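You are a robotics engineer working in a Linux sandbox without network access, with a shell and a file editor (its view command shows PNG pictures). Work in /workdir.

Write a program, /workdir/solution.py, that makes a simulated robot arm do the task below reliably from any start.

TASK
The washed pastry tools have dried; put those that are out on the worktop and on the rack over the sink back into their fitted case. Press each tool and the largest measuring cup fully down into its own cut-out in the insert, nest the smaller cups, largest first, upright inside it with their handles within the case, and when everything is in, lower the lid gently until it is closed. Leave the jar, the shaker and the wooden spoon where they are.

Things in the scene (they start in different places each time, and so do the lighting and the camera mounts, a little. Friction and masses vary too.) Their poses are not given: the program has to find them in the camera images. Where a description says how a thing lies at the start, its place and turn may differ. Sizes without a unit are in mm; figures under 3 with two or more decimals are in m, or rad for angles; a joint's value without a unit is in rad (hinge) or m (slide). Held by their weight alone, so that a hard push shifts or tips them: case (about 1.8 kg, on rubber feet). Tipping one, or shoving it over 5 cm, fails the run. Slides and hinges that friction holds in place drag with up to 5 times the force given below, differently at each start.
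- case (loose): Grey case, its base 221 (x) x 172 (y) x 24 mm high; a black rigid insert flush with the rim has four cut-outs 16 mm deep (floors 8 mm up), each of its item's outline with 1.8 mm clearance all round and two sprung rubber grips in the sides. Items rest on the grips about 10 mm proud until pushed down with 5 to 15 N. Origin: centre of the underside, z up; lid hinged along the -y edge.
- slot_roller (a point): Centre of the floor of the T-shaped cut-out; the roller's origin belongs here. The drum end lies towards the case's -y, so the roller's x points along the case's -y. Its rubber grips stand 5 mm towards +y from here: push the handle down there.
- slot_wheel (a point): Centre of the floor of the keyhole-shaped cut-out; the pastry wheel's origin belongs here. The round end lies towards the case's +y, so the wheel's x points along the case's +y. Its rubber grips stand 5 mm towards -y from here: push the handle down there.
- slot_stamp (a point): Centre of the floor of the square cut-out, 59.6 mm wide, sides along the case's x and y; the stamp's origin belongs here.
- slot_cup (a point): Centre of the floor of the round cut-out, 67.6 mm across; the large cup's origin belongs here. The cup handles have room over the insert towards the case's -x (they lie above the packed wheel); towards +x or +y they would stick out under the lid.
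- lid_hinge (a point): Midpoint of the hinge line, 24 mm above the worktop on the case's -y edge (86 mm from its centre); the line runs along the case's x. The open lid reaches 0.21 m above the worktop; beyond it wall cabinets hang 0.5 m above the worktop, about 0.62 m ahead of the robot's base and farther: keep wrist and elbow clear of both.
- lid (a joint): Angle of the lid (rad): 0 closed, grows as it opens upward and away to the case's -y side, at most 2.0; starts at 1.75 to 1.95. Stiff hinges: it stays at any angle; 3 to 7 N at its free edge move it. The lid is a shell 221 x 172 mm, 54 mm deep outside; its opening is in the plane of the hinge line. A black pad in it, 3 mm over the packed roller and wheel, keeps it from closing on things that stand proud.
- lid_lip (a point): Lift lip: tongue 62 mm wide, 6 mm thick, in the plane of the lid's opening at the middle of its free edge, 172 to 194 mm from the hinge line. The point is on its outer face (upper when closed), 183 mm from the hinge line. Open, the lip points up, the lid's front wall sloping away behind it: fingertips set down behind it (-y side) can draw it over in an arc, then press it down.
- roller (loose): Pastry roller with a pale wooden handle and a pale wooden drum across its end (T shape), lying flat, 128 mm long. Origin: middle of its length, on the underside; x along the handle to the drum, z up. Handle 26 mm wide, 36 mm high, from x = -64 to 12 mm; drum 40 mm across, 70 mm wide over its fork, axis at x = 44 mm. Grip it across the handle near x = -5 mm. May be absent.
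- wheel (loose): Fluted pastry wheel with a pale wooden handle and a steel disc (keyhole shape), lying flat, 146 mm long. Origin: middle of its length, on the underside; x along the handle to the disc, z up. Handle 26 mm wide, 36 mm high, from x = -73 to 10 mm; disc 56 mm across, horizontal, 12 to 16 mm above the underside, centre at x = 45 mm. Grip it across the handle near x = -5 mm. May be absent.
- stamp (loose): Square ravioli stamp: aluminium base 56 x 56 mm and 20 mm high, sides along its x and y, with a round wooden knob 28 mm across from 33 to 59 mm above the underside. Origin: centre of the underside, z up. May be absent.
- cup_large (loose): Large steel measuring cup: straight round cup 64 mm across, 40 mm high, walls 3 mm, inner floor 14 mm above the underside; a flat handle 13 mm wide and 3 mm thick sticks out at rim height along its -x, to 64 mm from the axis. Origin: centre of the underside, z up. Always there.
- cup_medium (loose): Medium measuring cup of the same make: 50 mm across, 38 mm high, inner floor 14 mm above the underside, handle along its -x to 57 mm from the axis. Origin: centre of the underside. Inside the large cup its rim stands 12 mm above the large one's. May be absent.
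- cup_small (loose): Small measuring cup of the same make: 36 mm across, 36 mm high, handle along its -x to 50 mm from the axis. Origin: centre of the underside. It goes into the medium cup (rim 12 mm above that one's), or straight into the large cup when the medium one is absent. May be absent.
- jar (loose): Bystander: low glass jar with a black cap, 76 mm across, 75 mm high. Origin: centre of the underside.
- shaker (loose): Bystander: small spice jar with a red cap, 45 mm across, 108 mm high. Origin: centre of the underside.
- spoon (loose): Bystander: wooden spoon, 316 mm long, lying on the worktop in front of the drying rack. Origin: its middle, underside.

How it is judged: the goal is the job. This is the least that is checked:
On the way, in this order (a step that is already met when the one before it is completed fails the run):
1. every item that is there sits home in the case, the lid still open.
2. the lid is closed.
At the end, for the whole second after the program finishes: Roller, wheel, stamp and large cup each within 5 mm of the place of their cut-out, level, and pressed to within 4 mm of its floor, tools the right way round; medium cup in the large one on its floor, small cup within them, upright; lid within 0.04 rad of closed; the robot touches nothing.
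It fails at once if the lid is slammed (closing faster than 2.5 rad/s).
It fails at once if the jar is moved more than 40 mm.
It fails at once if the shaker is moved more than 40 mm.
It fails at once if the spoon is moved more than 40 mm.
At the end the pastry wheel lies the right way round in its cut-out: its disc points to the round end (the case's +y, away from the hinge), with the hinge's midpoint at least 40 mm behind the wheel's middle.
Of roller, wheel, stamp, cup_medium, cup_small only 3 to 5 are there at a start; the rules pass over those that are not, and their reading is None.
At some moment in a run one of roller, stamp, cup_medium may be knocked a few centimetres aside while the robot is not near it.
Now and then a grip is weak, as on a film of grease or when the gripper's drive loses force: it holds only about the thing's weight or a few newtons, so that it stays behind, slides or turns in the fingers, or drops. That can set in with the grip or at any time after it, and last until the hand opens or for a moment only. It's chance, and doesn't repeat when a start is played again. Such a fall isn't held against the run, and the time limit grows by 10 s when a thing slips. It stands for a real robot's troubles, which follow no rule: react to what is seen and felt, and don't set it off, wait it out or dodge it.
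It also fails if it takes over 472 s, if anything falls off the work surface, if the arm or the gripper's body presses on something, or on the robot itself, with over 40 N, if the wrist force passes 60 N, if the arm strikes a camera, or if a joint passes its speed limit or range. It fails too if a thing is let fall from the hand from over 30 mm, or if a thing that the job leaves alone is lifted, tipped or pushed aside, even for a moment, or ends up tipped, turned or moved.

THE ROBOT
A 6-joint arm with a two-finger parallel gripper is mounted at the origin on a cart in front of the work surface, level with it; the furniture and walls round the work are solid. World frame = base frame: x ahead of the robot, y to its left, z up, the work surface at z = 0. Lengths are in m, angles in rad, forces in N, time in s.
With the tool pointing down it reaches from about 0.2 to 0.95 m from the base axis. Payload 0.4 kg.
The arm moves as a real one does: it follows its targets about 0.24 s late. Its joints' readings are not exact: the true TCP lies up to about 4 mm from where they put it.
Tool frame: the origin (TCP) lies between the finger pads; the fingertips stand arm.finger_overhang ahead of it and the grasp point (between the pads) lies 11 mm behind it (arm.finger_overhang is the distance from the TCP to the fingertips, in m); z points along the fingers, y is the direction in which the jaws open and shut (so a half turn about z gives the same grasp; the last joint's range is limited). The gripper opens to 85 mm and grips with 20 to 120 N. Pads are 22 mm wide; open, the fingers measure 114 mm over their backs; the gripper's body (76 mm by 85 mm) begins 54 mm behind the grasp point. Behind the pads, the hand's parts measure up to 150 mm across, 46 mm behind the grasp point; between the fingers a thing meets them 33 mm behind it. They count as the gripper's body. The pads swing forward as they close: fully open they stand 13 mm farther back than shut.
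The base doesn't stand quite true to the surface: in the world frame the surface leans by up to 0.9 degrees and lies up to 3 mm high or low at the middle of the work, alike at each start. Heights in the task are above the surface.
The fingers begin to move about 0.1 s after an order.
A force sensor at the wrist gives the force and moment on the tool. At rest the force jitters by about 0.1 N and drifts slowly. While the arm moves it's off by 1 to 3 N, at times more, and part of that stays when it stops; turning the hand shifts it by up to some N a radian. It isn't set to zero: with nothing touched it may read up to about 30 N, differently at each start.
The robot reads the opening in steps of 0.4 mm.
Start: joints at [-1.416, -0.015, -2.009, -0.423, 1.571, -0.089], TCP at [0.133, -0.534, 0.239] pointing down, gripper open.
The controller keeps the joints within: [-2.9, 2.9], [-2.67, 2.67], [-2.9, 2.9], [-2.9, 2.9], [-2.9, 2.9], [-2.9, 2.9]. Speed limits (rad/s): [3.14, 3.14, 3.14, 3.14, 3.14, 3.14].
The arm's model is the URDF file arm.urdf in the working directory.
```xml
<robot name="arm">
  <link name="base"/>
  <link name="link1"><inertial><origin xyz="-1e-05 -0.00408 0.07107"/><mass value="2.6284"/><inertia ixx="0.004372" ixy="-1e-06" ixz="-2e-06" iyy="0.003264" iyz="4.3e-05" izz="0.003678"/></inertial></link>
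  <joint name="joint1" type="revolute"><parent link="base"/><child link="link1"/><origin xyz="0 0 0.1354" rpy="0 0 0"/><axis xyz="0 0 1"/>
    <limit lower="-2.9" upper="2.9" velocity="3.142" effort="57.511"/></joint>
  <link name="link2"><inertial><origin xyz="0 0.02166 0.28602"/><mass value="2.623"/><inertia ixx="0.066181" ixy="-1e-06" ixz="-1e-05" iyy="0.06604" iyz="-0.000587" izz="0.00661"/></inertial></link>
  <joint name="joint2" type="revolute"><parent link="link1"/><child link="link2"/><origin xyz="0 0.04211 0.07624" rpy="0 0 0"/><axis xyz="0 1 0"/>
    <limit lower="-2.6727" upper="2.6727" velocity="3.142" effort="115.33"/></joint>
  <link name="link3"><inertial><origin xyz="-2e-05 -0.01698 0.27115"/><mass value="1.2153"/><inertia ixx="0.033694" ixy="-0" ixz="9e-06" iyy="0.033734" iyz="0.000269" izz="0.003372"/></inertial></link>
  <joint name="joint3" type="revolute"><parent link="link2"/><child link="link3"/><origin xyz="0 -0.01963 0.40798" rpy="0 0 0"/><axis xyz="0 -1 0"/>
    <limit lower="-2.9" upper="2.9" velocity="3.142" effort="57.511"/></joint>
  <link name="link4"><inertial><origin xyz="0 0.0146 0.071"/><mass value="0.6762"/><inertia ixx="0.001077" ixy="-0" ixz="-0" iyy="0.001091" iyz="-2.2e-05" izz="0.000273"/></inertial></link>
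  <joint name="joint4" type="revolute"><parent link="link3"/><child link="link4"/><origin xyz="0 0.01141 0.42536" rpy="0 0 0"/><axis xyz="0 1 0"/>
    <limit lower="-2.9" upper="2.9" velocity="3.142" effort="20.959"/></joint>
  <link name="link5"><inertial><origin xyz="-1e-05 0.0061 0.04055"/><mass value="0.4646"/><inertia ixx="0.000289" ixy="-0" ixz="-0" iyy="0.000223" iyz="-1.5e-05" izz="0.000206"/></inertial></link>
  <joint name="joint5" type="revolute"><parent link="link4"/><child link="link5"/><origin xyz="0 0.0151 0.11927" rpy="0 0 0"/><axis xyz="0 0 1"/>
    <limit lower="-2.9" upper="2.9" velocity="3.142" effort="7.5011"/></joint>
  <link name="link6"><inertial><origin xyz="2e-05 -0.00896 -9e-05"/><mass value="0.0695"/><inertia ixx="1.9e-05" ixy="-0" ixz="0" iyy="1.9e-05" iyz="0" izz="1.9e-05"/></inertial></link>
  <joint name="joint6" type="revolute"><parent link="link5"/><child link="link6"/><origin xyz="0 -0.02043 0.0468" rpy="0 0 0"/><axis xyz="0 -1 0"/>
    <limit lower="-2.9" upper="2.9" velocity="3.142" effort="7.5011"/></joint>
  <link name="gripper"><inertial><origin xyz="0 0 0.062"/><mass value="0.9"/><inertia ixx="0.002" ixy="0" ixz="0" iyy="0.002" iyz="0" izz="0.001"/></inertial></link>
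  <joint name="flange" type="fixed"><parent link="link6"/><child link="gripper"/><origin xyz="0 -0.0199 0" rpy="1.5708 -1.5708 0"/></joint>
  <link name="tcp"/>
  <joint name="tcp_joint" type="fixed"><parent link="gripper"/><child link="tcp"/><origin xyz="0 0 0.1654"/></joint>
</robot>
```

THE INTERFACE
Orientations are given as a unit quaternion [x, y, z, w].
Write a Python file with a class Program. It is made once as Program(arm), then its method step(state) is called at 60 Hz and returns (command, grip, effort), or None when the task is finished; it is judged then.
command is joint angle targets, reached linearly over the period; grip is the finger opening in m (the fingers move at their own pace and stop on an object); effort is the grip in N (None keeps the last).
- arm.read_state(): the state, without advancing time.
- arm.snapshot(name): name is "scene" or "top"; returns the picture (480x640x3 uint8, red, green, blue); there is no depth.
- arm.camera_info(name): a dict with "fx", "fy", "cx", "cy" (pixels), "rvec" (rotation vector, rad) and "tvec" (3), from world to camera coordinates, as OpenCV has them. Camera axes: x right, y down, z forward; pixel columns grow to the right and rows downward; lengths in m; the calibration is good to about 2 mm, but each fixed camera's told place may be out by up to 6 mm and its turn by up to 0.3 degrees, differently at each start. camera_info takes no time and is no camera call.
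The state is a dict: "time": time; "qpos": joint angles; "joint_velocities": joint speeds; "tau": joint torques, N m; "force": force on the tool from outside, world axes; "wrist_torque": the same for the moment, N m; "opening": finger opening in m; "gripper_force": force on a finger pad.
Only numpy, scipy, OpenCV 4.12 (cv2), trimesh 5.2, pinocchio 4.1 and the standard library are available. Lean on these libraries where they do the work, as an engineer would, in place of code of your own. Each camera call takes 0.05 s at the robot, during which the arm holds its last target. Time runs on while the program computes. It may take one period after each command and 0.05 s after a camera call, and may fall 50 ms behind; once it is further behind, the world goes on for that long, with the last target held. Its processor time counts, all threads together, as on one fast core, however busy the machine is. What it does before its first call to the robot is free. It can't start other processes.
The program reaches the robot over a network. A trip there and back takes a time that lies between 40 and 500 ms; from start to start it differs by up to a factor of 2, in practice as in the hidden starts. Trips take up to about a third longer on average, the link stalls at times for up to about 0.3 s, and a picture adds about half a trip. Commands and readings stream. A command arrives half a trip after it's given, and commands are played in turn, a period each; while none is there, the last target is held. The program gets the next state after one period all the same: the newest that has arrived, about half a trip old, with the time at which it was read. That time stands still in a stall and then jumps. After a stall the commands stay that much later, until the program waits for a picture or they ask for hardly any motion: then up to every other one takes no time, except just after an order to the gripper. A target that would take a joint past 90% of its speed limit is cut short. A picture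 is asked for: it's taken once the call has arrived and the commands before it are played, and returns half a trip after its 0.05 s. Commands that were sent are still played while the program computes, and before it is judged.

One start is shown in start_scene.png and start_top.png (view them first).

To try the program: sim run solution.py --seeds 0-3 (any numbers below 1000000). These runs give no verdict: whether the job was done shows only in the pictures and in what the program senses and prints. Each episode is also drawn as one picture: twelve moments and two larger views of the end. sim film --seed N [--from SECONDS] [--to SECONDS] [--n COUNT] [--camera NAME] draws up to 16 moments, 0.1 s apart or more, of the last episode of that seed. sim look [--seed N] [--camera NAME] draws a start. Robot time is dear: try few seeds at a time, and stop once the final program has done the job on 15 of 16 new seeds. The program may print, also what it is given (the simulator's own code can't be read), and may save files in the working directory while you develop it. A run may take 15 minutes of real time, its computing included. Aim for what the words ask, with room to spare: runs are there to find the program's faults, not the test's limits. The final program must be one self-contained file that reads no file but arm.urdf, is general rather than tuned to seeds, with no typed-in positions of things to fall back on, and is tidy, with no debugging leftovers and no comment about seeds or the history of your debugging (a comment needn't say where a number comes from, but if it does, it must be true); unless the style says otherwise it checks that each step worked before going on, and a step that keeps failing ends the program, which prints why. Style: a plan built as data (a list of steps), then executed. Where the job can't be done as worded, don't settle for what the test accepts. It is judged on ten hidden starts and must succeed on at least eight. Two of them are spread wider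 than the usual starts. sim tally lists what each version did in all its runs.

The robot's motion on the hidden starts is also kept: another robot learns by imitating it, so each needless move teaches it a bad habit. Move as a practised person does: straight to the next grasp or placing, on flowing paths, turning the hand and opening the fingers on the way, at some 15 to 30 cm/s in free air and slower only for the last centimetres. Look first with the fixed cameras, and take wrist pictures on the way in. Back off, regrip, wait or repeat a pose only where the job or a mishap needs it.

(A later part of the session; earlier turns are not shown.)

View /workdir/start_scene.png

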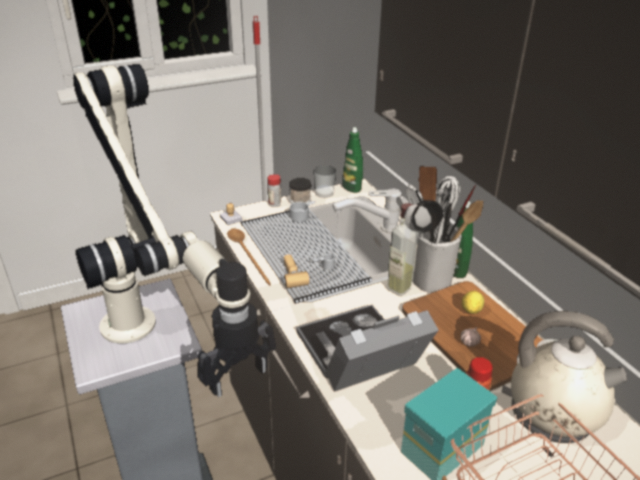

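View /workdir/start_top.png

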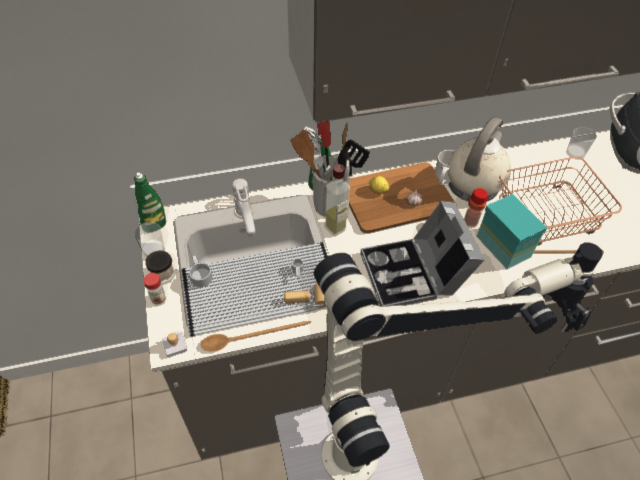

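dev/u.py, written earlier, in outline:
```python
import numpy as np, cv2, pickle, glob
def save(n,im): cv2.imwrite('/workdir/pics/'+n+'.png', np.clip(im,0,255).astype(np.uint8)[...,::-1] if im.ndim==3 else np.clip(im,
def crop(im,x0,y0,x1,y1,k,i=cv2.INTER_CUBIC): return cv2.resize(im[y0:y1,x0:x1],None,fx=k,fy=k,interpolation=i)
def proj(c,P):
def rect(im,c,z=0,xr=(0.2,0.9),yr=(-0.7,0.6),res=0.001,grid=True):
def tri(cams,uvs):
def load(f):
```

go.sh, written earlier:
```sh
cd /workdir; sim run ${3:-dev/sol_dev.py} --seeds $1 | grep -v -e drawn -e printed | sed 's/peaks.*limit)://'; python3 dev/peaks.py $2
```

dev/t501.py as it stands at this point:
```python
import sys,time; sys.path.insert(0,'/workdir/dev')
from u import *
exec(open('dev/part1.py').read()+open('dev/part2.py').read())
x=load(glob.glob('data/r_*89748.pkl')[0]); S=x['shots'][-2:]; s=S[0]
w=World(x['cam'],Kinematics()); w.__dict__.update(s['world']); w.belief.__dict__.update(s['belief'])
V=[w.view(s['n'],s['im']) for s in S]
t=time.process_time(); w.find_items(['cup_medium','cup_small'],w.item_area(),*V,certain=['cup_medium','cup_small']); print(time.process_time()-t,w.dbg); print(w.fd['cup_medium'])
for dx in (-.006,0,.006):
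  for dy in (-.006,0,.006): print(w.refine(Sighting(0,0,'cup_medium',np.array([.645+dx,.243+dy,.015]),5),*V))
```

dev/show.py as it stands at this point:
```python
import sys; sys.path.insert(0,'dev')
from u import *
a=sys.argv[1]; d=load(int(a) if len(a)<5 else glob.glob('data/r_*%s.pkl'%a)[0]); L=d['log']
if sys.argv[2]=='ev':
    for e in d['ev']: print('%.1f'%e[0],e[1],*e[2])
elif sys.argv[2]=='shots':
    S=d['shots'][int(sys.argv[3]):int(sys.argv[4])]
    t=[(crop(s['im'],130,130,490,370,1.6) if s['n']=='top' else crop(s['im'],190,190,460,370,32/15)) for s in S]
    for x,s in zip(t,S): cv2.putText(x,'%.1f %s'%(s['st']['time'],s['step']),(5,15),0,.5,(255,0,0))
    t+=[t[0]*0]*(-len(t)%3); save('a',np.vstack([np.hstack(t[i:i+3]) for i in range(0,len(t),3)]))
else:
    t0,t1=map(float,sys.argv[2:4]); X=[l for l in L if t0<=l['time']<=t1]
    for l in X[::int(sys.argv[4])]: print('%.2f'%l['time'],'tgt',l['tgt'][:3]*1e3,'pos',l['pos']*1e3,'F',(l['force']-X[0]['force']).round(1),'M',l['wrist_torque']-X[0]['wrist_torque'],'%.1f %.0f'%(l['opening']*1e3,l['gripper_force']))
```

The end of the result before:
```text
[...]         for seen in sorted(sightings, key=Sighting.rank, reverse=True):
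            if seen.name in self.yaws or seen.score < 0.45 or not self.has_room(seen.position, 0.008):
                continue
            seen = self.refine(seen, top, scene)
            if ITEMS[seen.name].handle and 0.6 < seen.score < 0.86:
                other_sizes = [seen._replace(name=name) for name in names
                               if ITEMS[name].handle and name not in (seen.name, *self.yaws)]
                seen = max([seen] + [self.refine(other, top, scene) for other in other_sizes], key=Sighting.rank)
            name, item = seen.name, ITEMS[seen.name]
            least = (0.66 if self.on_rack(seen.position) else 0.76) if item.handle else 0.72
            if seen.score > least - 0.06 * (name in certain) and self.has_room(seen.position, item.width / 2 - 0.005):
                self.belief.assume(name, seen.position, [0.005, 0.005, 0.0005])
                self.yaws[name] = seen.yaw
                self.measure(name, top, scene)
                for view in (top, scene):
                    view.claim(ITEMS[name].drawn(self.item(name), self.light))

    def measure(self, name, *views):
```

```bash
cd /workdir && md5sum solution.py; for s in 700-703 704-707 708-711 712-715; do sim run solution.py --seeds $s > dev/out.txt; grep -v -e drawn -e printed dev/out.txt | sed 's/peaks.*limit)://'; [ $(grep -c Packed dev/out.txt) = 4 ] || break; done
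```

```text
6bdda90c1a8fba4ad1dc4c2df0417632  solution.py
seed 700: ran (116.76 s, 3.73 s of it while the program computed)
   {'wrist_N': 34.75, 'joint_speed': 0.55}
    grasp stamp: the grip is weak, gripping anew
    seat stamp: caught on the rim, moving over
    seat stamp: caught on the rim, moving over
    seat stamp: caught on the rim, moving over
    seat stamp: caught on the rim, moving over
    seat stamp: caught on the rim, moving over
    seat stamp: it does not go in
    Packed stamp, roller, wheel, cup_large, cup_small; the lid is shut.
seed 701: ran (70.68 s, 2.2 s of it while the program computed)
   {'wrist_N': 29.28, 'joint_speed': 0.53}
    seat wheel: caught on the rim, moving over
    seat wheel: caught on the rim, moving over
    seat wheel: caught on the rim, moving over
    seat wheel: caught on the rim, moving over
    Packed stamp, roller, wheel, cup_large; the lid is shut.
seed 702: ran (99.15 s, 3.32 s of it while the program computed)
   {'wrist_N': 35.23, 'joint_speed': 0.55}
    grasp cup_medium: the fingers did not close on it
    Packed stamp, roller, wheel, cup_large, cup_medium, cup_small; the lid is shut.
seed 703: ran (69.08 s, 2.92 s of it while the program computed)
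   {'wrist_N': 31.61, 'joint_speed': 0.54}
    seat stamp: caught on the rim, moving over
    Packed stamp, roller, wheel, cup_large; the lid is shut.
4 run
seed 704: ran (67.41 s, 2.5 s of it while the program computed)
   {'wrist_N': 30.21, 'joint_speed': 0.63}
    Packed stamp, roller, cup_large, cup_medium, cup_small; the lid is shut.
seed 705: ran (60.33 s, 2.74 s of it while the program computed)
   {'wrist_N': 32.3, 'joint_speed': 0.55}
    Packed roller, wheel, cup_large, cup_medium; the lid is shut.
seed 706: ran (137.87 s, 5.03 s of it while the program computed)
   {'wrist_N': 45.89, 'joint_speed': 0.55}
    close_lid: the lid was not felt to shut
    close_lid: the lid was not felt to shut
    close_lid: the lid was not felt to shut
    close_lid: the lid was not felt to shut
    close_lid: the lid was not felt to shut
    close_lid: the lid was not felt to shut
    close_lid: the lid was not felt to shut
    close_lid: the lid was not felt to shut
    close_lid: the lid was not felt to shut
    Giving up after 9 failures with close_lid.
seed 707: ran (160.59 s, 5.65 s of it while the program computed)
   {'wrist_N': 49.29, 'joint_speed': 0.55}
    seat wheel: it was not felt to stop on the floor
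    close_lid: the lid was not felt to shut
    close_lid: the lid was not felt to shut
    close_lid: the lid was not felt to shut
    close_lid: the lid was not felt to shut
    close_lid: the lid was not felt to shut
    close_lid: the lid was not felt to shut
    close_lid: the lid was not felt to shut
    close_lid: the lid was not felt to shut
    close_lid: the lid was not felt to shut
    Giving up after 9 failures with close_lid.
4 run
```

```bash
cd /workdir && python3 -c "
import cv2,numpy as np,glob,os
o=[]
for s in (706,707):
    im=cv2.imread(glob.glob('pics/film_*_%d.png'%s)[0])
    o.append(np.hstack([cv2.resize(im[675+y:675+y+130,x:x+w],None,fx=3.5,fy=3.5,interpolation=2) for x,y,w in ((150,190,290),(850,230,150))]))
cv2.imwrite('pics/b.png',np.vstack(o))"; cp pics/film_*_706.png pics/a.png
```

View /workdir/pics/b.png

View /workdir/pics/a.png

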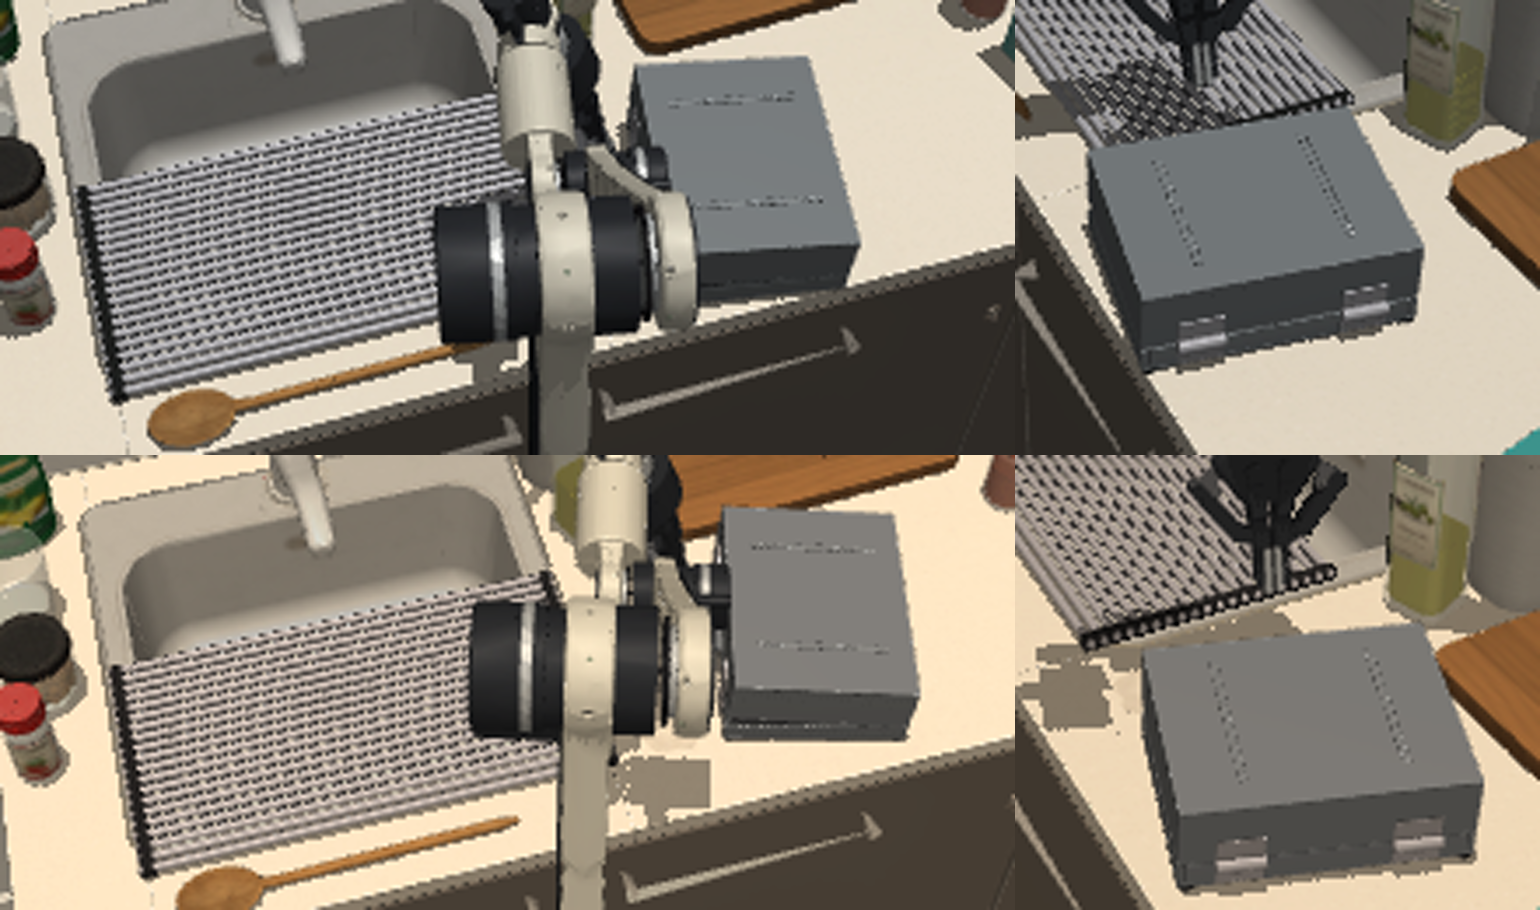

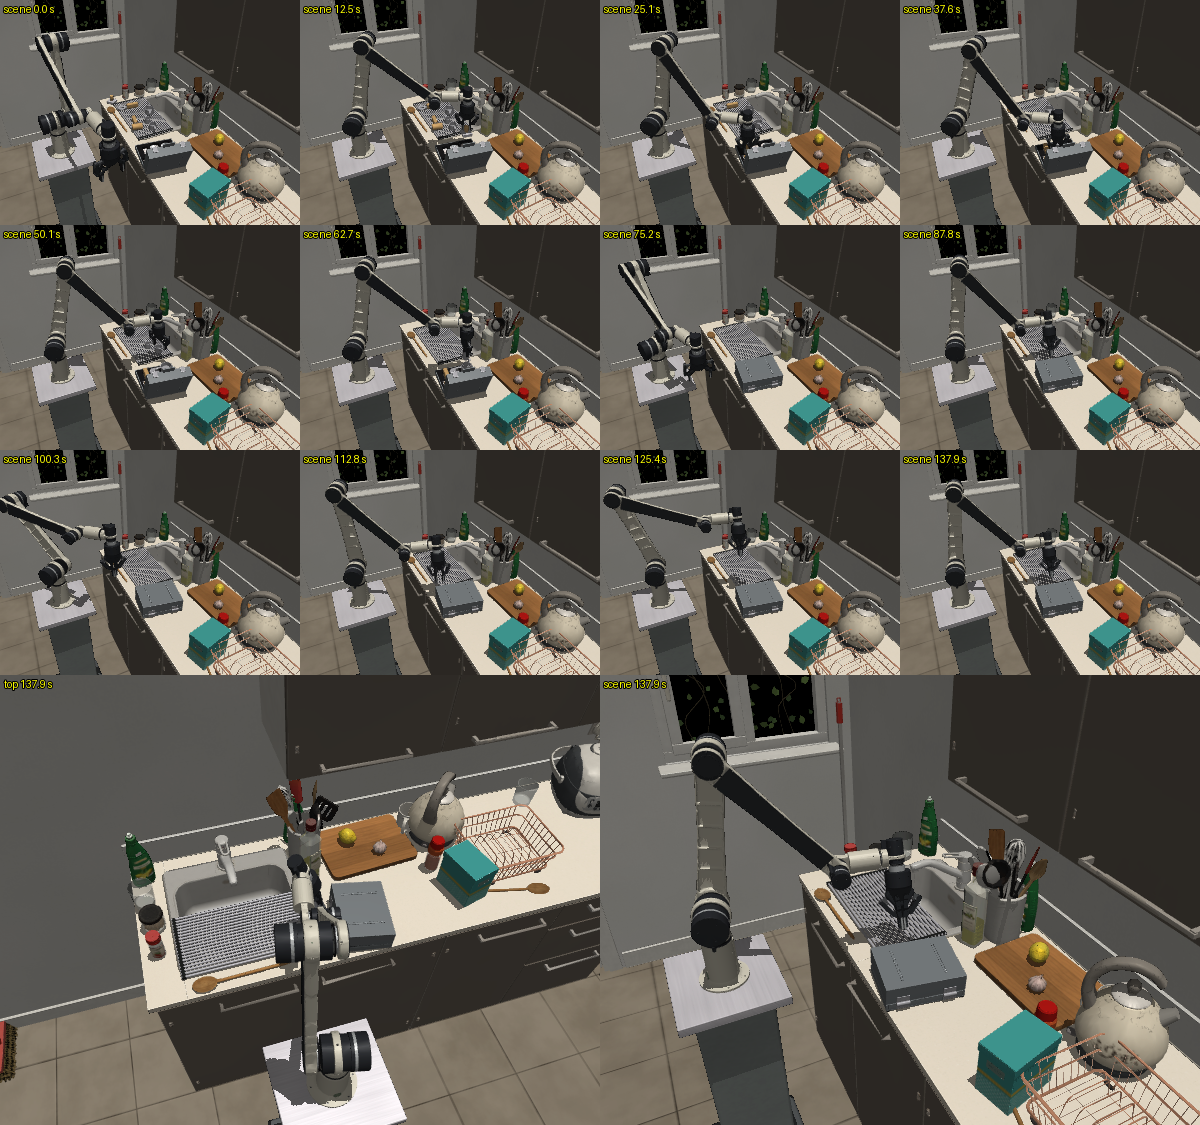

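```bash
cd /workdir && sim film --seed 706 --from 66.5 --to 75.2 --n 4 --camera top;  sim film --seed 707 --from 84 --to 97 --n 4 --camera top; python3 -c "
import cv2,numpy as np,glob,os
o=[]
for f in sorted(glob.glob('pics/part*'),key=os.path.getmtime)[-2:]:
    im=cv2.imread(f); x,y=315,180
    o.append(np.hstack([cv2.resize(im[r*450+y:r*450+y+110,c*600+x:c*600+x+110],None,fx=3.5,fy=3.5,interpolation=2) for r in range(2) for c in range(2)]))
cv2.imwrite('pics/b.png',np.uint8((np.vstack(o)/255.)**.7*255))"
cat dev/sol_dev.py - > dev/sol_look.py <<'E'

_fl=Job.find_lid
def _f(s,n):
    yield from _fl(s,n); dbg('angle',s.world.lid_angle); s.plan=[]
Job.find_lid=_f
E
sh dev/go.sh 706-707 2 dev/sol_look.py | cut -c1-300
cat dev/sol_dev.py - > dev/sol_look2.py <<'E'

Job.TRIES=1
_ck=Job.check
def _stop(s,n):
    if n!='stamp': s.plan=[]
    else: return _ck(s,n)
Job.check=_stop
E
for s in 700 703; do sh dev/go.sh $s 1 dev/sol_look2.py| cut -c1-300; done
```

View /workdir/pics/b.png

```text
picture: /workdir/pics/part_9_706.png
picture: /workdir/pics/part_10_707.png
seed 706: ran (78.42 s, 3.63 s of it while the program computed)
   {'wrist_N': 45.02, 'joint_speed': 0.54}
    data/r_17992305623754.pkl
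    1.4 case [ 0.478 -0.257  0.   ] -0.155 1.943 [-0.   -0.17] [('roller', 0.91), ('wheel', 0.91), ('stamp', 0.95), ('cup_large', 0.92), ('cup_medium', 0.89), ('cup_small', 0.88)]
    17.3 pressed stamp -0.623 [-3.834  2.198 19.087] 8.167 [-5.  1.  0.]
    27.0 pressed roller -0.535 [-7.516  4.28  19.384] 8.034 [ 9. 10. -0.]
    38.0 pressed wheel 0.202 [-8.164  4.176 19.162] 7.57 [ 4. -5.  0.]
    38.3 grasp cup_large [ 0.606  0.12   0.042 -1.696  0.36 ] -2.994
    49.0 pressed cup_large -4.251 [-3.246  2.563 19.044] 5.71 [ -3. -65.   0.]
    49.2 KNOCK {'cup_medium'} [('cup_medium', 0.81, array([ 0.591, -0.041,  0.015]))]
    58.9 pressed cup_medium 0.41 [-2.166  0.475  6.345] 31.139 [-4. 10.  0.]
    67.4 pressed cup_small -0.197 [-1.126  0.036  6.192] 0.033 [ 3.  9. -0.]
    72.8 lid 12.726 24.326
    72.9 lid 10.956 34.222
    73.7 MISHAP
    close_lid: the lid was not felt to shut
    75.8 angle 0.08
    Packed stamp, roller, wheel, cup_large, cup_medium, cup_small; the lid is shut.
seed 707: ran (90.8 s, 3.75 s of it while the program computed)
   {'wrist_N': 44.71, 'joint_speed': 0.55}
    data/r_17992305623569.pkl
    1.4 case [ 0.512 -0.321  0.   ] -0.285 1.819 [-0.08  0.  ] [('roller', 0.92), ('wheel', 0.86), ('stamp', 0.91), ('cup_large', 0.88), ('cup_medium', 0.83), ('cup_small', 0.89)]
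    19.6 pressed stamp -2.072 [-2.595  2.087 19.097] 9.925 [ -1. -10.   0.]
    30.8 pressed roller -0.59 [-3.27   1.742 19.07 ] 8.25 [ 4.  4. -0.]
    31.0 KNOCK {'wheel', 'cup_medium'} [('wheel', 0.85, array([0.586, 0.118, 0.015])), ('cup_medium', 0.78, array([0.58 , 0.051, 0.015]))]
    44.2 pressed wheel 0.051 [-5.446  3.581 19.091] 7.921 [ 1. -0.  0.]
    56.9 pressed cup_large -0.928 [-4.73   2.288 19.236] 8.803 [  2. -19.   0.]
    68.1 pressed cup_medium 0.863 [3.238 7.652 6.155] 11.686 [-17.  27.   0.]
    79.0 pressed cup_small -0.483 [-0.731  0.438  6.264] 0.039 [-4.  6.  0.]
    84.4 lid 10.691 21.913
    84.9 lid 8.68 33.059
    85.7 MISHAP
    close_lid: the lid was not felt to shut
    87.8 angle 0.049
    Packed stamp, roller, wheel, cup_large, cup_medium, cup_small; the lid is shut.
2 run
23569 [('seat', 'stamp', 22), ('seat', 'oller', 28), ('seat', 'wheel', 25), ('seat', 'large', 22), ('seat', 'edium', 13), ('seat', 'small', 9), ('clos', '', 38)]
23754 [('seat', 'stamp', 26), ('seat', 'oller', 36), ('seat', 'wheel', 28), ('seat', 'large', 22), ('seat', 'edium', 12), ('seat', 'small', 12), ('clos', '', 36)]
seed 700: ran (22.1 s, 2.1 s of it while the program computed)
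   {'wrist_N': 22.27, 'joint_speed': 0.38}
    data/r_17992308168469.pkl
    1.3 case [ 0.486 -0.266  0.   ] -0.125 1.943 [ 0.057 -0.057] [('roller', 0.91), ('wheel', 0.9), ('stamp', 0.94), ('cup_large', 0.91), ('cup_small', 0.9)]
    20.1 pressed stamp -0.477 [-2.879  1.132 19.136] 9.001 [-5. -6.  0.]
    Packed stamp; the lid is shut.
1 run
68469 [('seat', 'stamp', 21)]
seed 703: ran (25.67 s, 2.35 s of it while the program computed)
   {'wrist_N': 33.69, 'joint_speed': 0.37}
    data/r_17992308713183.pkl
    1.3 case [ 0.498 -0.264 -0.   ] -0.144 1.864 [ 0.08 -0.15] [('roller', 0.9), ('wheel', 0.93), ('stamp', 0.88), ('cup_large', 0.87), ('cup_small', 0.5)]
    seat stamp: caught on the rim, moving over
    18.8 BLOCKED -7.278 [-18.032  27.175   0.   ]
    23.6 pressed stamp -2.537 [-3.036  2.593 19.079] 12.47 [ 1. -7.  0.]
    Packed stamp; the lid is shut.
1 run
13183 [('seat', 'stamp', 29)]
```

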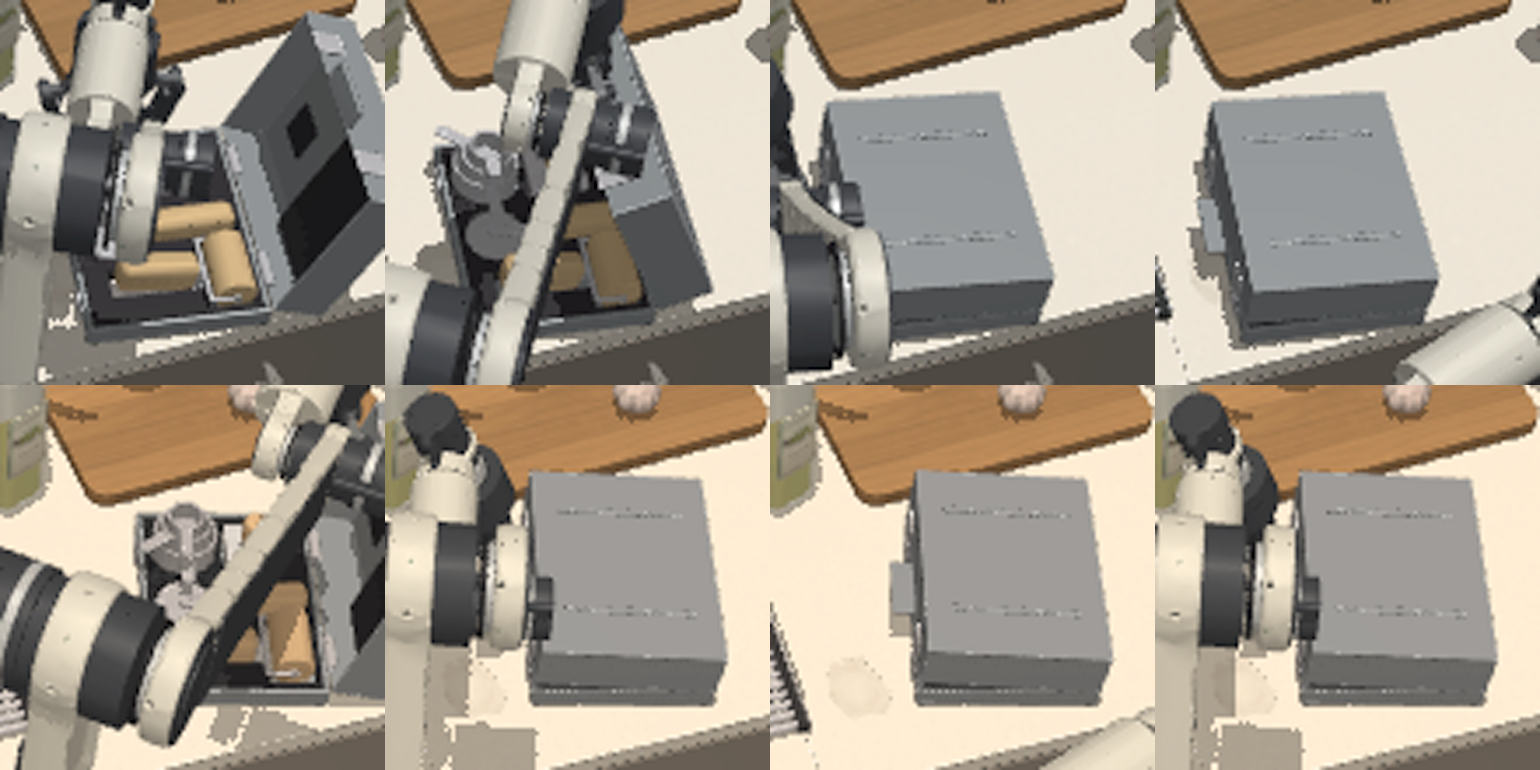

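```bash
cd /workdir && python3 dev/show.py 23754 46 49.4 10 | cut -c1-150;  python3 dev/show.py 13183 17 23.8 10 | cut -c1-150; python3 dev/show.py 13183 ev | grep -e "measured stamp" -e held -e home -e wrist -e grasp| cut -c1-130; cat > dev/hy.py <<'E'
import sys; sys.path.insert(0,'/workdir/dev')
from u import *
exec(open('dev/part1.py').read()+open('dev/part2.py').read())
def W(x,s):
    w=World(x['cam'],Kinematics()); w.__dict__.update(s['world']); w.belief.__dict__.update(s['belief']); return w
o=[]
for k in '23754 23569 93639 89114 88213 55838 55447 55598 55070 59433 57931 89686 17309 60628'.split():
    x=load(glob.glob('data/r_*%s.pkl'%k)[0]); print(k,end=' ')
    for s in x['shots']:
        if s['n']=='scene' and s['step'][0]=='carry' and 'cup' in s['step'][1]:
            n=s['step'][1]; w=W(x,s); v=w.view('scene',s['im']); q=np.array(s['st']['qpos']); w.has_tilted(n,v,q); it=ITEMS[n]; hand=w.hand(q)
            fingers = [finger_mesh(it.width).at(hand @ pose(-tip_reach(it.width) * UP, yaw)) for yaw in (0, np.pi)]
            if hand[:3, 1] @ (v.camera.position - hand[:3, 3]) > 0: fingers.reverse()
            sh=lambda a: fingers[0]+it.whole().at(hand@w.held(n)@pose(yaw=a))+fingers[1]
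            A=np.arange(-12,12)*np.pi/12; v.camera.middle=v.camera.middle+w.o[1].shift
            F=[v.fit(sh,[a],rounds=0) for a in A]; sc=np.array([f.score*f.evidence for f in F]); near=abs(A)<.6
            print('%s %.2f @%.1f |'%(n[4:],sc[near].max()/sc[~near].max(),A[sc.argmax()]),end=' ')
            if k in('23754','23569') and n=='cup_medium':
                c=v.camera.project(hand[:3,3]).astype(int)-(30,25)
                t=[e for e in x['ev'] if e[2][0]=='KNOCK'][0][1]; K=[z for z in x['shots'] if z['k']==t]
                o.append(np.hstack([crop(K[0]['im'],225,215,345,305,4),crop(K[1]['im'],280,190,400,280,4),crop(s['im'],*c,*(c+60),6)]))
    print()
save('a',np.vstack(o))
E
python3 dev/hy.py
```

View /workdir/pics/a.png

```text
46.01 tgt [ 547.07 -226.36   48.23] pos [ 547.01 -226.94   52.68] F [0. 0. 0.] M [0. 0. 0.] 61.4 34
46.17 tgt [ 547.07 -226.36   47.13] pos [ 546.96 -226.54   49.76] F [ 0.1  0.2 -0.2] M [-0.01 -0.01 -0.  ] 61.4 34
46.34 tgt [ 547.07 -226.36   45.57] pos [ 546.97 -226.33   48.53] F [ 0.2  0.  -0. ] M [-0.01 -0.01  0.02] 61.4 34
46.51 tgt [ 547.07 -226.36   46.67] pos [ 546.96 -226.25   47.63] F [ 0.2  0.2 -0.1] M [-0.01  0.01 -0.03] 61.4 34
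46.67 tgt [ 547.07 -226.36   44.43] pos [ 546.9  -226.2    46.06] F [ 0.2 -0.  -0.4] M [-0.01  0.02  0.  ] 61.4 34
46.84 tgt [ 547.07 -226.36   43.25] pos [ 547.05 -226.28   45.44] F [ 0.1  0.  -0. ] M [-0.01 -0.01 -0.01] 61.4 34
47.01 tgt [ 547.07 -226.36   42.18] pos [ 546.77 -226.13   44.24] F [-0.4 -0.2  0.9] M [-0.   -0.01 -0.01] 61.4 34
47.17 tgt [ 547.07 -226.36   39.66] pos [ 546.09 -225.88   41.53] F [-1.3 -0.6  2.2] M [-0.13  0.04 -0.08] 61.4 34
47.34 tgt [ 547.07 -226.36   37.93] pos [ 545.75 -225.73   39.84] F [-1.3 -1.1  2.8] M [-0.23 -0.01 -0.13] 61.4 34
47.51 tgt [ 547.07 -226.36   35.88] pos [ 545.4  -225.53   37.41] F [-0.7 -1.7  4.2] M [-0.25 -0.12 -0.15] 61.8 34
47.67 tgt [ 547.07 -226.36   33.98] pos [ 545.3  -225.48   35.44] F [-0.2 -2.4  4.6] M [-0.38 -0.28 -0.17] 61.8 34
47.84 tgt [ 547.07 -226.36   32.2 ] pos [ 545.33 -225.38   33.72] F [-1.4 -1.1  6.8] M [-0.4  -0.27 -0.15] 61.8 34
48.01 tgt [ 547.07 -226.36   31.27] pos [ 545.81 -225.19   32.94] F [-2.8  1.4 11. ] M [-0.2  -0.26 -0.03] 61.8 34
48.17 tgt [ 547.07 -226.36   30.63] pos [ 546.5  -224.91   32.38] F [-2.9  1.4 14.8] M [-0.41 -0.38 -0.02] 61.8 34
48.34 tgt [ 547.07 -226.36   30.25] pos [ 547.15 -224.63   32.12] F [-3.4  1.8 14.6] M [-0.47 -0.32 -0.03] 61.8 34
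48.51 tgt [ 547.07 -226.36   29.97] pos [ 547.57 -224.53   31.97] F [-3.8  2.  16.7] M [-0.51 -0.42 -0.05] 61.8 34
48.67 tgt [ 547.07 -226.36   29.7 ] pos [ 547.99 -224.31   31.84] F [-3.5  1.9 17.2] M [-0.61 -0.45 -0.03] 61.8 34
48.84 tgt [ 547.07 -226.36   29.49] pos [ 548.37 -224.16   31.77] F [-2.2  2.2 17.5] M [-0.61 -0.57  0.01] 61.8 34
49.01 tgt [ 546.93 -226.58   30.03] pos [ 548.37 -224.35   31.64] F [-3.2  2.8 19.4] M [-0.58 -0.54 -0.02] 61.8 34
49.17 tgt [ 546.93 -226.58   32.65] pos [ 548.44 -224.38   31.59] F [-4.   3.1 20.8] M [-0.58 -0.51 -0.01] 61.8 34
17.00 tgt [ 557.78 -299.09   61.45] pos [ 557.8  -299.12   64.15] F [0. 0. 0.] M [0. 0. 0.] 25.9 69
17.17 tgt [ 557.78 -299.09   60.05] pos [ 557.81 -299.13   63.14] F [-0.1  0.   0.2] M [ 0.   -0.   -0.01] 25.9 69
17.33 tgt [ 557.78 -299.09   59.21] pos [ 557.81 -299.12   62.77] F [-0.  -0.1 -0. ] M [-0.01 -0.01  0.  ] 25.9 69
17.50 tgt [ 557.78 -299.09   60.93] pos [ 557.82 -299.15   62.14] F [-0.2  0.1  0.1] M [-0.    0.   -0.01] 25.9 69
17.67 tgt [ 557.78 -299.09   59.13] pos [ 557.92 -299.26   60.97] F [-0.5  0.1  1.9] M [0.08 0.09 0.  ] 25.9 69
17.83 tgt [ 557.78 -299.09   58.51] pos [ 558.3  -299.51   60.69] F [-1.1  0.1  4.7] M [0.2  0.32 0.01] 25.9 69
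18.00 tgt [ 557.78 -299.09   58.18] pos [ 558.43 -299.59   60.51] F [-1.  -0.   6.2] M [0.19 0.34 0.04] 25.9 69
18.17 tgt [ 557.78 -299.09   57.9 ] pos [ 558.38 -299.66   60.21] F [-0.4 -1.3 10.5] M [0.04 0.23 0.02] 25.9 70
18.33 tgt [ 557.78 -299.09   57.49] pos [ 558.47 -299.86   59.8 ] F [-1.3 -1.8 14.5] M [0.06 0.47 0.05] 25.9 70
18.50 tgt [ 557.78 -299.09   57.22] pos [ 558.53 -300.     59.55] F [-1.9 -1.6 17. ] M [0.14 0.66 0.1 ] 25.9 71
18.67 tgt [ 557.78 -299.09   57.01] pos [ 558.56 -300.09   59.41] F [-2.4 -1.6 18.1] M [0.2  0.76 0.08] 25.9 71
18.83 tgt [ 557.78 -299.09   56.86] pos [ 558.62 -300.19   59.23] F [-2.8 -1.  19.3] M [0.3  0.92 0.1 ] 25.9 71
19.00 tgt [ 557.78 -299.08   58.49] pos [ 558.67 -300.29   59.11] F [-3.4 -0.9 20.2] M [0.37 1.05 0.11] 25.9 71
19.17 tgt [ 557.8  -299.11   64.14] pos [ 557.82 -299.54   56.49] F [ 3.9 -3.2  9.5] M [-0.61 -0.54  0.1 ] 25.9 70
19.33 tgt [ 558.48 -300.14   68.81] pos [ 557.93 -299.58   56.24] F [ 4.9 -3.2  7.8] M [-0.65 -0.82  0.1 ] 25.9 70
19.50 tgt [ 559.14 -301.14   69.53] pos [ 557.94 -299.57   56.38] F [ 4.8 -3.   5. ] M [-0.65 -0.86  0.09] 25.9 70
19.67 tgt [ 559.16 -301.17   69.53] pos [ 557.18 -299.17   58.26] F [ 6.5 -5.1 -1.8] M [-1.15 -1.55  0.26] 25.9 69
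19.83 tgt [ 559.16 -301.17   69.53] pos [ 555.9  -297.88   61.36] F [ 0.2 -0.4 -0.2] M [-0.01 -0.01  0.01] 25.9 69
20.00 tgt [ 559.16 -301.17   69.53] pos [ 557.18 -298.34   64.89] F [ 0.2  0.2 -0.2] M [ 0.02 -0.02 -0.01] 25.9 69
20.17 tgt [ 559.16 -301.17   69.53] pos [ 558.54 -299.85   67.79] F [-0.1  0.1  0.2] M [-0.02 -0.   -0.  ] 25.9 69
20.33 tgt [ 559.16 -301.17   66.62] pos [ 558.94 -300.65   68.94] F [-0.1 -0.1  0.4] M [ 0.01 -0.    0.02] 25.9 69
20.50 tgt [ 559.16 -301.17   63.78] pos [ 559.03 -301.04   69.32] F [0.3 0.  0.2] M [ 0.   -0.02  0.  ] 25.9 69
20.67 tgt [ 559.16 -301.17   62.67] pos [ 559.1  -301.15   69.48] F [ 0.2 -0.2  0.1] M [-0.01 -0.02 -0.  ] 25.9 69
20.83 tgt [ 559.16 -301.17   62.05] pos [ 559.15 -301.18   69.48] F [-0.3 -0.1 -0.1] M [0.   0.03 0.02] 25.9 69
21.00 tgt [ 559.16 -301.17   61.67] pos [ 559.97 -301.71   67.53] F [ 0.1  0.1 -0. ] M [-0.03 -0.    0.  ] 25.9 69
21.17 tgt [ 559.16 -301.17   61.07] pos [ 560.19 -301.85   65.18] F [-0.1 -0.4 -0. ] M [ 0.02 -0.01  0.01] 25.9 69
21.33 tgt [ 559.16 -301.17   59.77] pos [ 560.2  -301.87   63.8 ] F [ 0.2 -0.3  0.5] M [-0.01 -0.01  0.01] 25.9 69
21.50 tgt [ 559.16 -301.17   61.22] pos [ 559.59 -301.5    62.4 ] F [-0.1 -0.2  0. ] M [-0.01 -0.01 -0.01] 25.9 69
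21.67 tgt [ 559.16 -301.17   59.83] pos [ 559.36 -301.33   61.67] F [-0.1 -0.3  0.4] M [-0.03 -0.01  0.  ] 25.9 69
21.83 tgt [ 559.16 -301.17   58.66] pos [ 559.37 -301.42   60.75] F [-0.8  0.6  2.2] M [0.07 0.13 0.  ] 25.9 69
22.00 tgt [ 559.16 -301.17   58.11] pos [ 559.5  -301.74   60.37] F [-2.8  1.2  5.5] M [0.33 0.52 0.09] 25.9 70
22.17 tgt [ 559.16 -301.17   57.5 ] pos [ 558.99 -301.53   59.68] F [ 0.7 -0.8  2.2] M [-0.09 -0.08  0.02] 25.9 70
22.33 tgt [ 559.16 -301.17   54.63] pos [ 557.63 -300.63   56.58] F [ 2.7 -1.5  5.3] M [-0.29 -0.43  0.04] 25.9 70
22.50 tgt [ 559.16 -301.17   53.66] pos [ 557.97 -300.39   55.8 ] F [ 3.3 -1.4  7.5] M [-0.37 -0.55  0.04] 25.9 70
22.67 tgt [ 559.16 -301.17   53.29] pos [ 558.07 -300.48   55.57] F [ 2.1 -0.8  9.7] M [-0.24 -0.37  0.03] 25.9 70
22.83 tgt [ 559.16 -301.17   52.15] pos [ 558.46 -300.75   54.2 ] F [-0.5  0.3 12. ] M [0.01 0.04 0.04] 25.9 71
23.00 tgt [ 559.16 -301.17   49.55] pos [ 557.4  -300.36   51.13] F [ 2.8 -1.8  6. ] M [-0.33 -0.52  0.05] 25.9 70
23.17 tgt [ 559.16 -301.17   47.89] pos [ 557.33 -299.9    49.58] F [ 4.8 -2.6  4.7] M [-0.64 -1.    0.08] 25.9 70
23.33 tgt [ 559.16 -301.17   46.83] pos [ 557.37 -299.72   48.64] F [ 4.8 -3.1  5.3] M [-0.61 -0.92  0.11] 25.9 70
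23.50 tgt [ 559.16 -301.17   46.2 ] pos [ 557.94 -299.57   48.15] F [-0.6  0.5 13.3] M [0.01 0.04 0.  ] 25.9 71
23.67 tgt [ 558.87 -301.16   46.25] pos [ 558.56 -299.73   48.33] F [-3.2  2.6 19.2] M [ 0.36  0.65 -0.01] 25.9 71
1.3 94 wrist top 0.8427612781524658 [ 3.82 -1.67]
1.3 94 wrist scene 0.8772898316383362 [-3.15  2.51]
1.3 94 measured stamp [471.09 410.36  -0.07] [(0.9, 0.302), (0.86, 0.321)]
1.3 94 step grasp stamp
1.3 94 grasp stamp [ 0.47  0.41  0.04 -1.26  0.  ] -1.714328819884338
9.3 316 wrist top 0.8688766360282898 [-0.31  0.26]
10.2 323 held [ 1.43  0.   -7.94] [ 1.43 -0.1  -7.95]
13.4 513 wrist scene 0.8520549237728119 [-0.07  0.23]
13.4 513 wrist top 0.9144685566425323 [ 0.05 -0.03]
23.6 1040 home [ 1.01 -0.58 -2.53]
23754 large 1.02 @0.0 | medium 1.02 @0.5 | small 1.00 @2.4 | 
23569 large 0.99 @-2.1 | medium 0.96 @2.1 | small 0.98 @2.6 | 
93639 large 0.97 @-1.0 | medium 1.01 @0.5 | 
89114 large 1.05 @-0.3 | small 1.07 @-0.3 | 
88213 large 0.96 @2.4 | medium 0.94 @2.4 | small 0.94 @2.4 | 
55838 large 1.02 @-0.3 | medium 1.04 @-0.3 | 
55447 large 1.01 @0.5 | medium 1.03 @0.3 | small 1.05 @0.3 | 
55598 large 1.02 @0.0 | medium 1.04 @0.0 | small 1.00 @0.0 | 
55070 large 1.00 @-2.4 | medium 0.98 @0.8 | small 1.02 @0.3 | 
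59433 large 1.00 @0.3 | medium 1.00 @0.0 | small 1.05 @0.3 | 
57931 large 0.98 @-1.8 | medium 0.98 @-0.8 | small 1.06 @0.0 | 
89686 large 0.99 @2.9 | medium 0.97 @-3.1 | small 0.97 @1.6 | 
17309 large 1.07 @0.0 | medium 1.06 @0.0 | small 1.04 @0.0 | 
60628 large 1.04 @-0.5 | small 0.99 @-0.8 |
```

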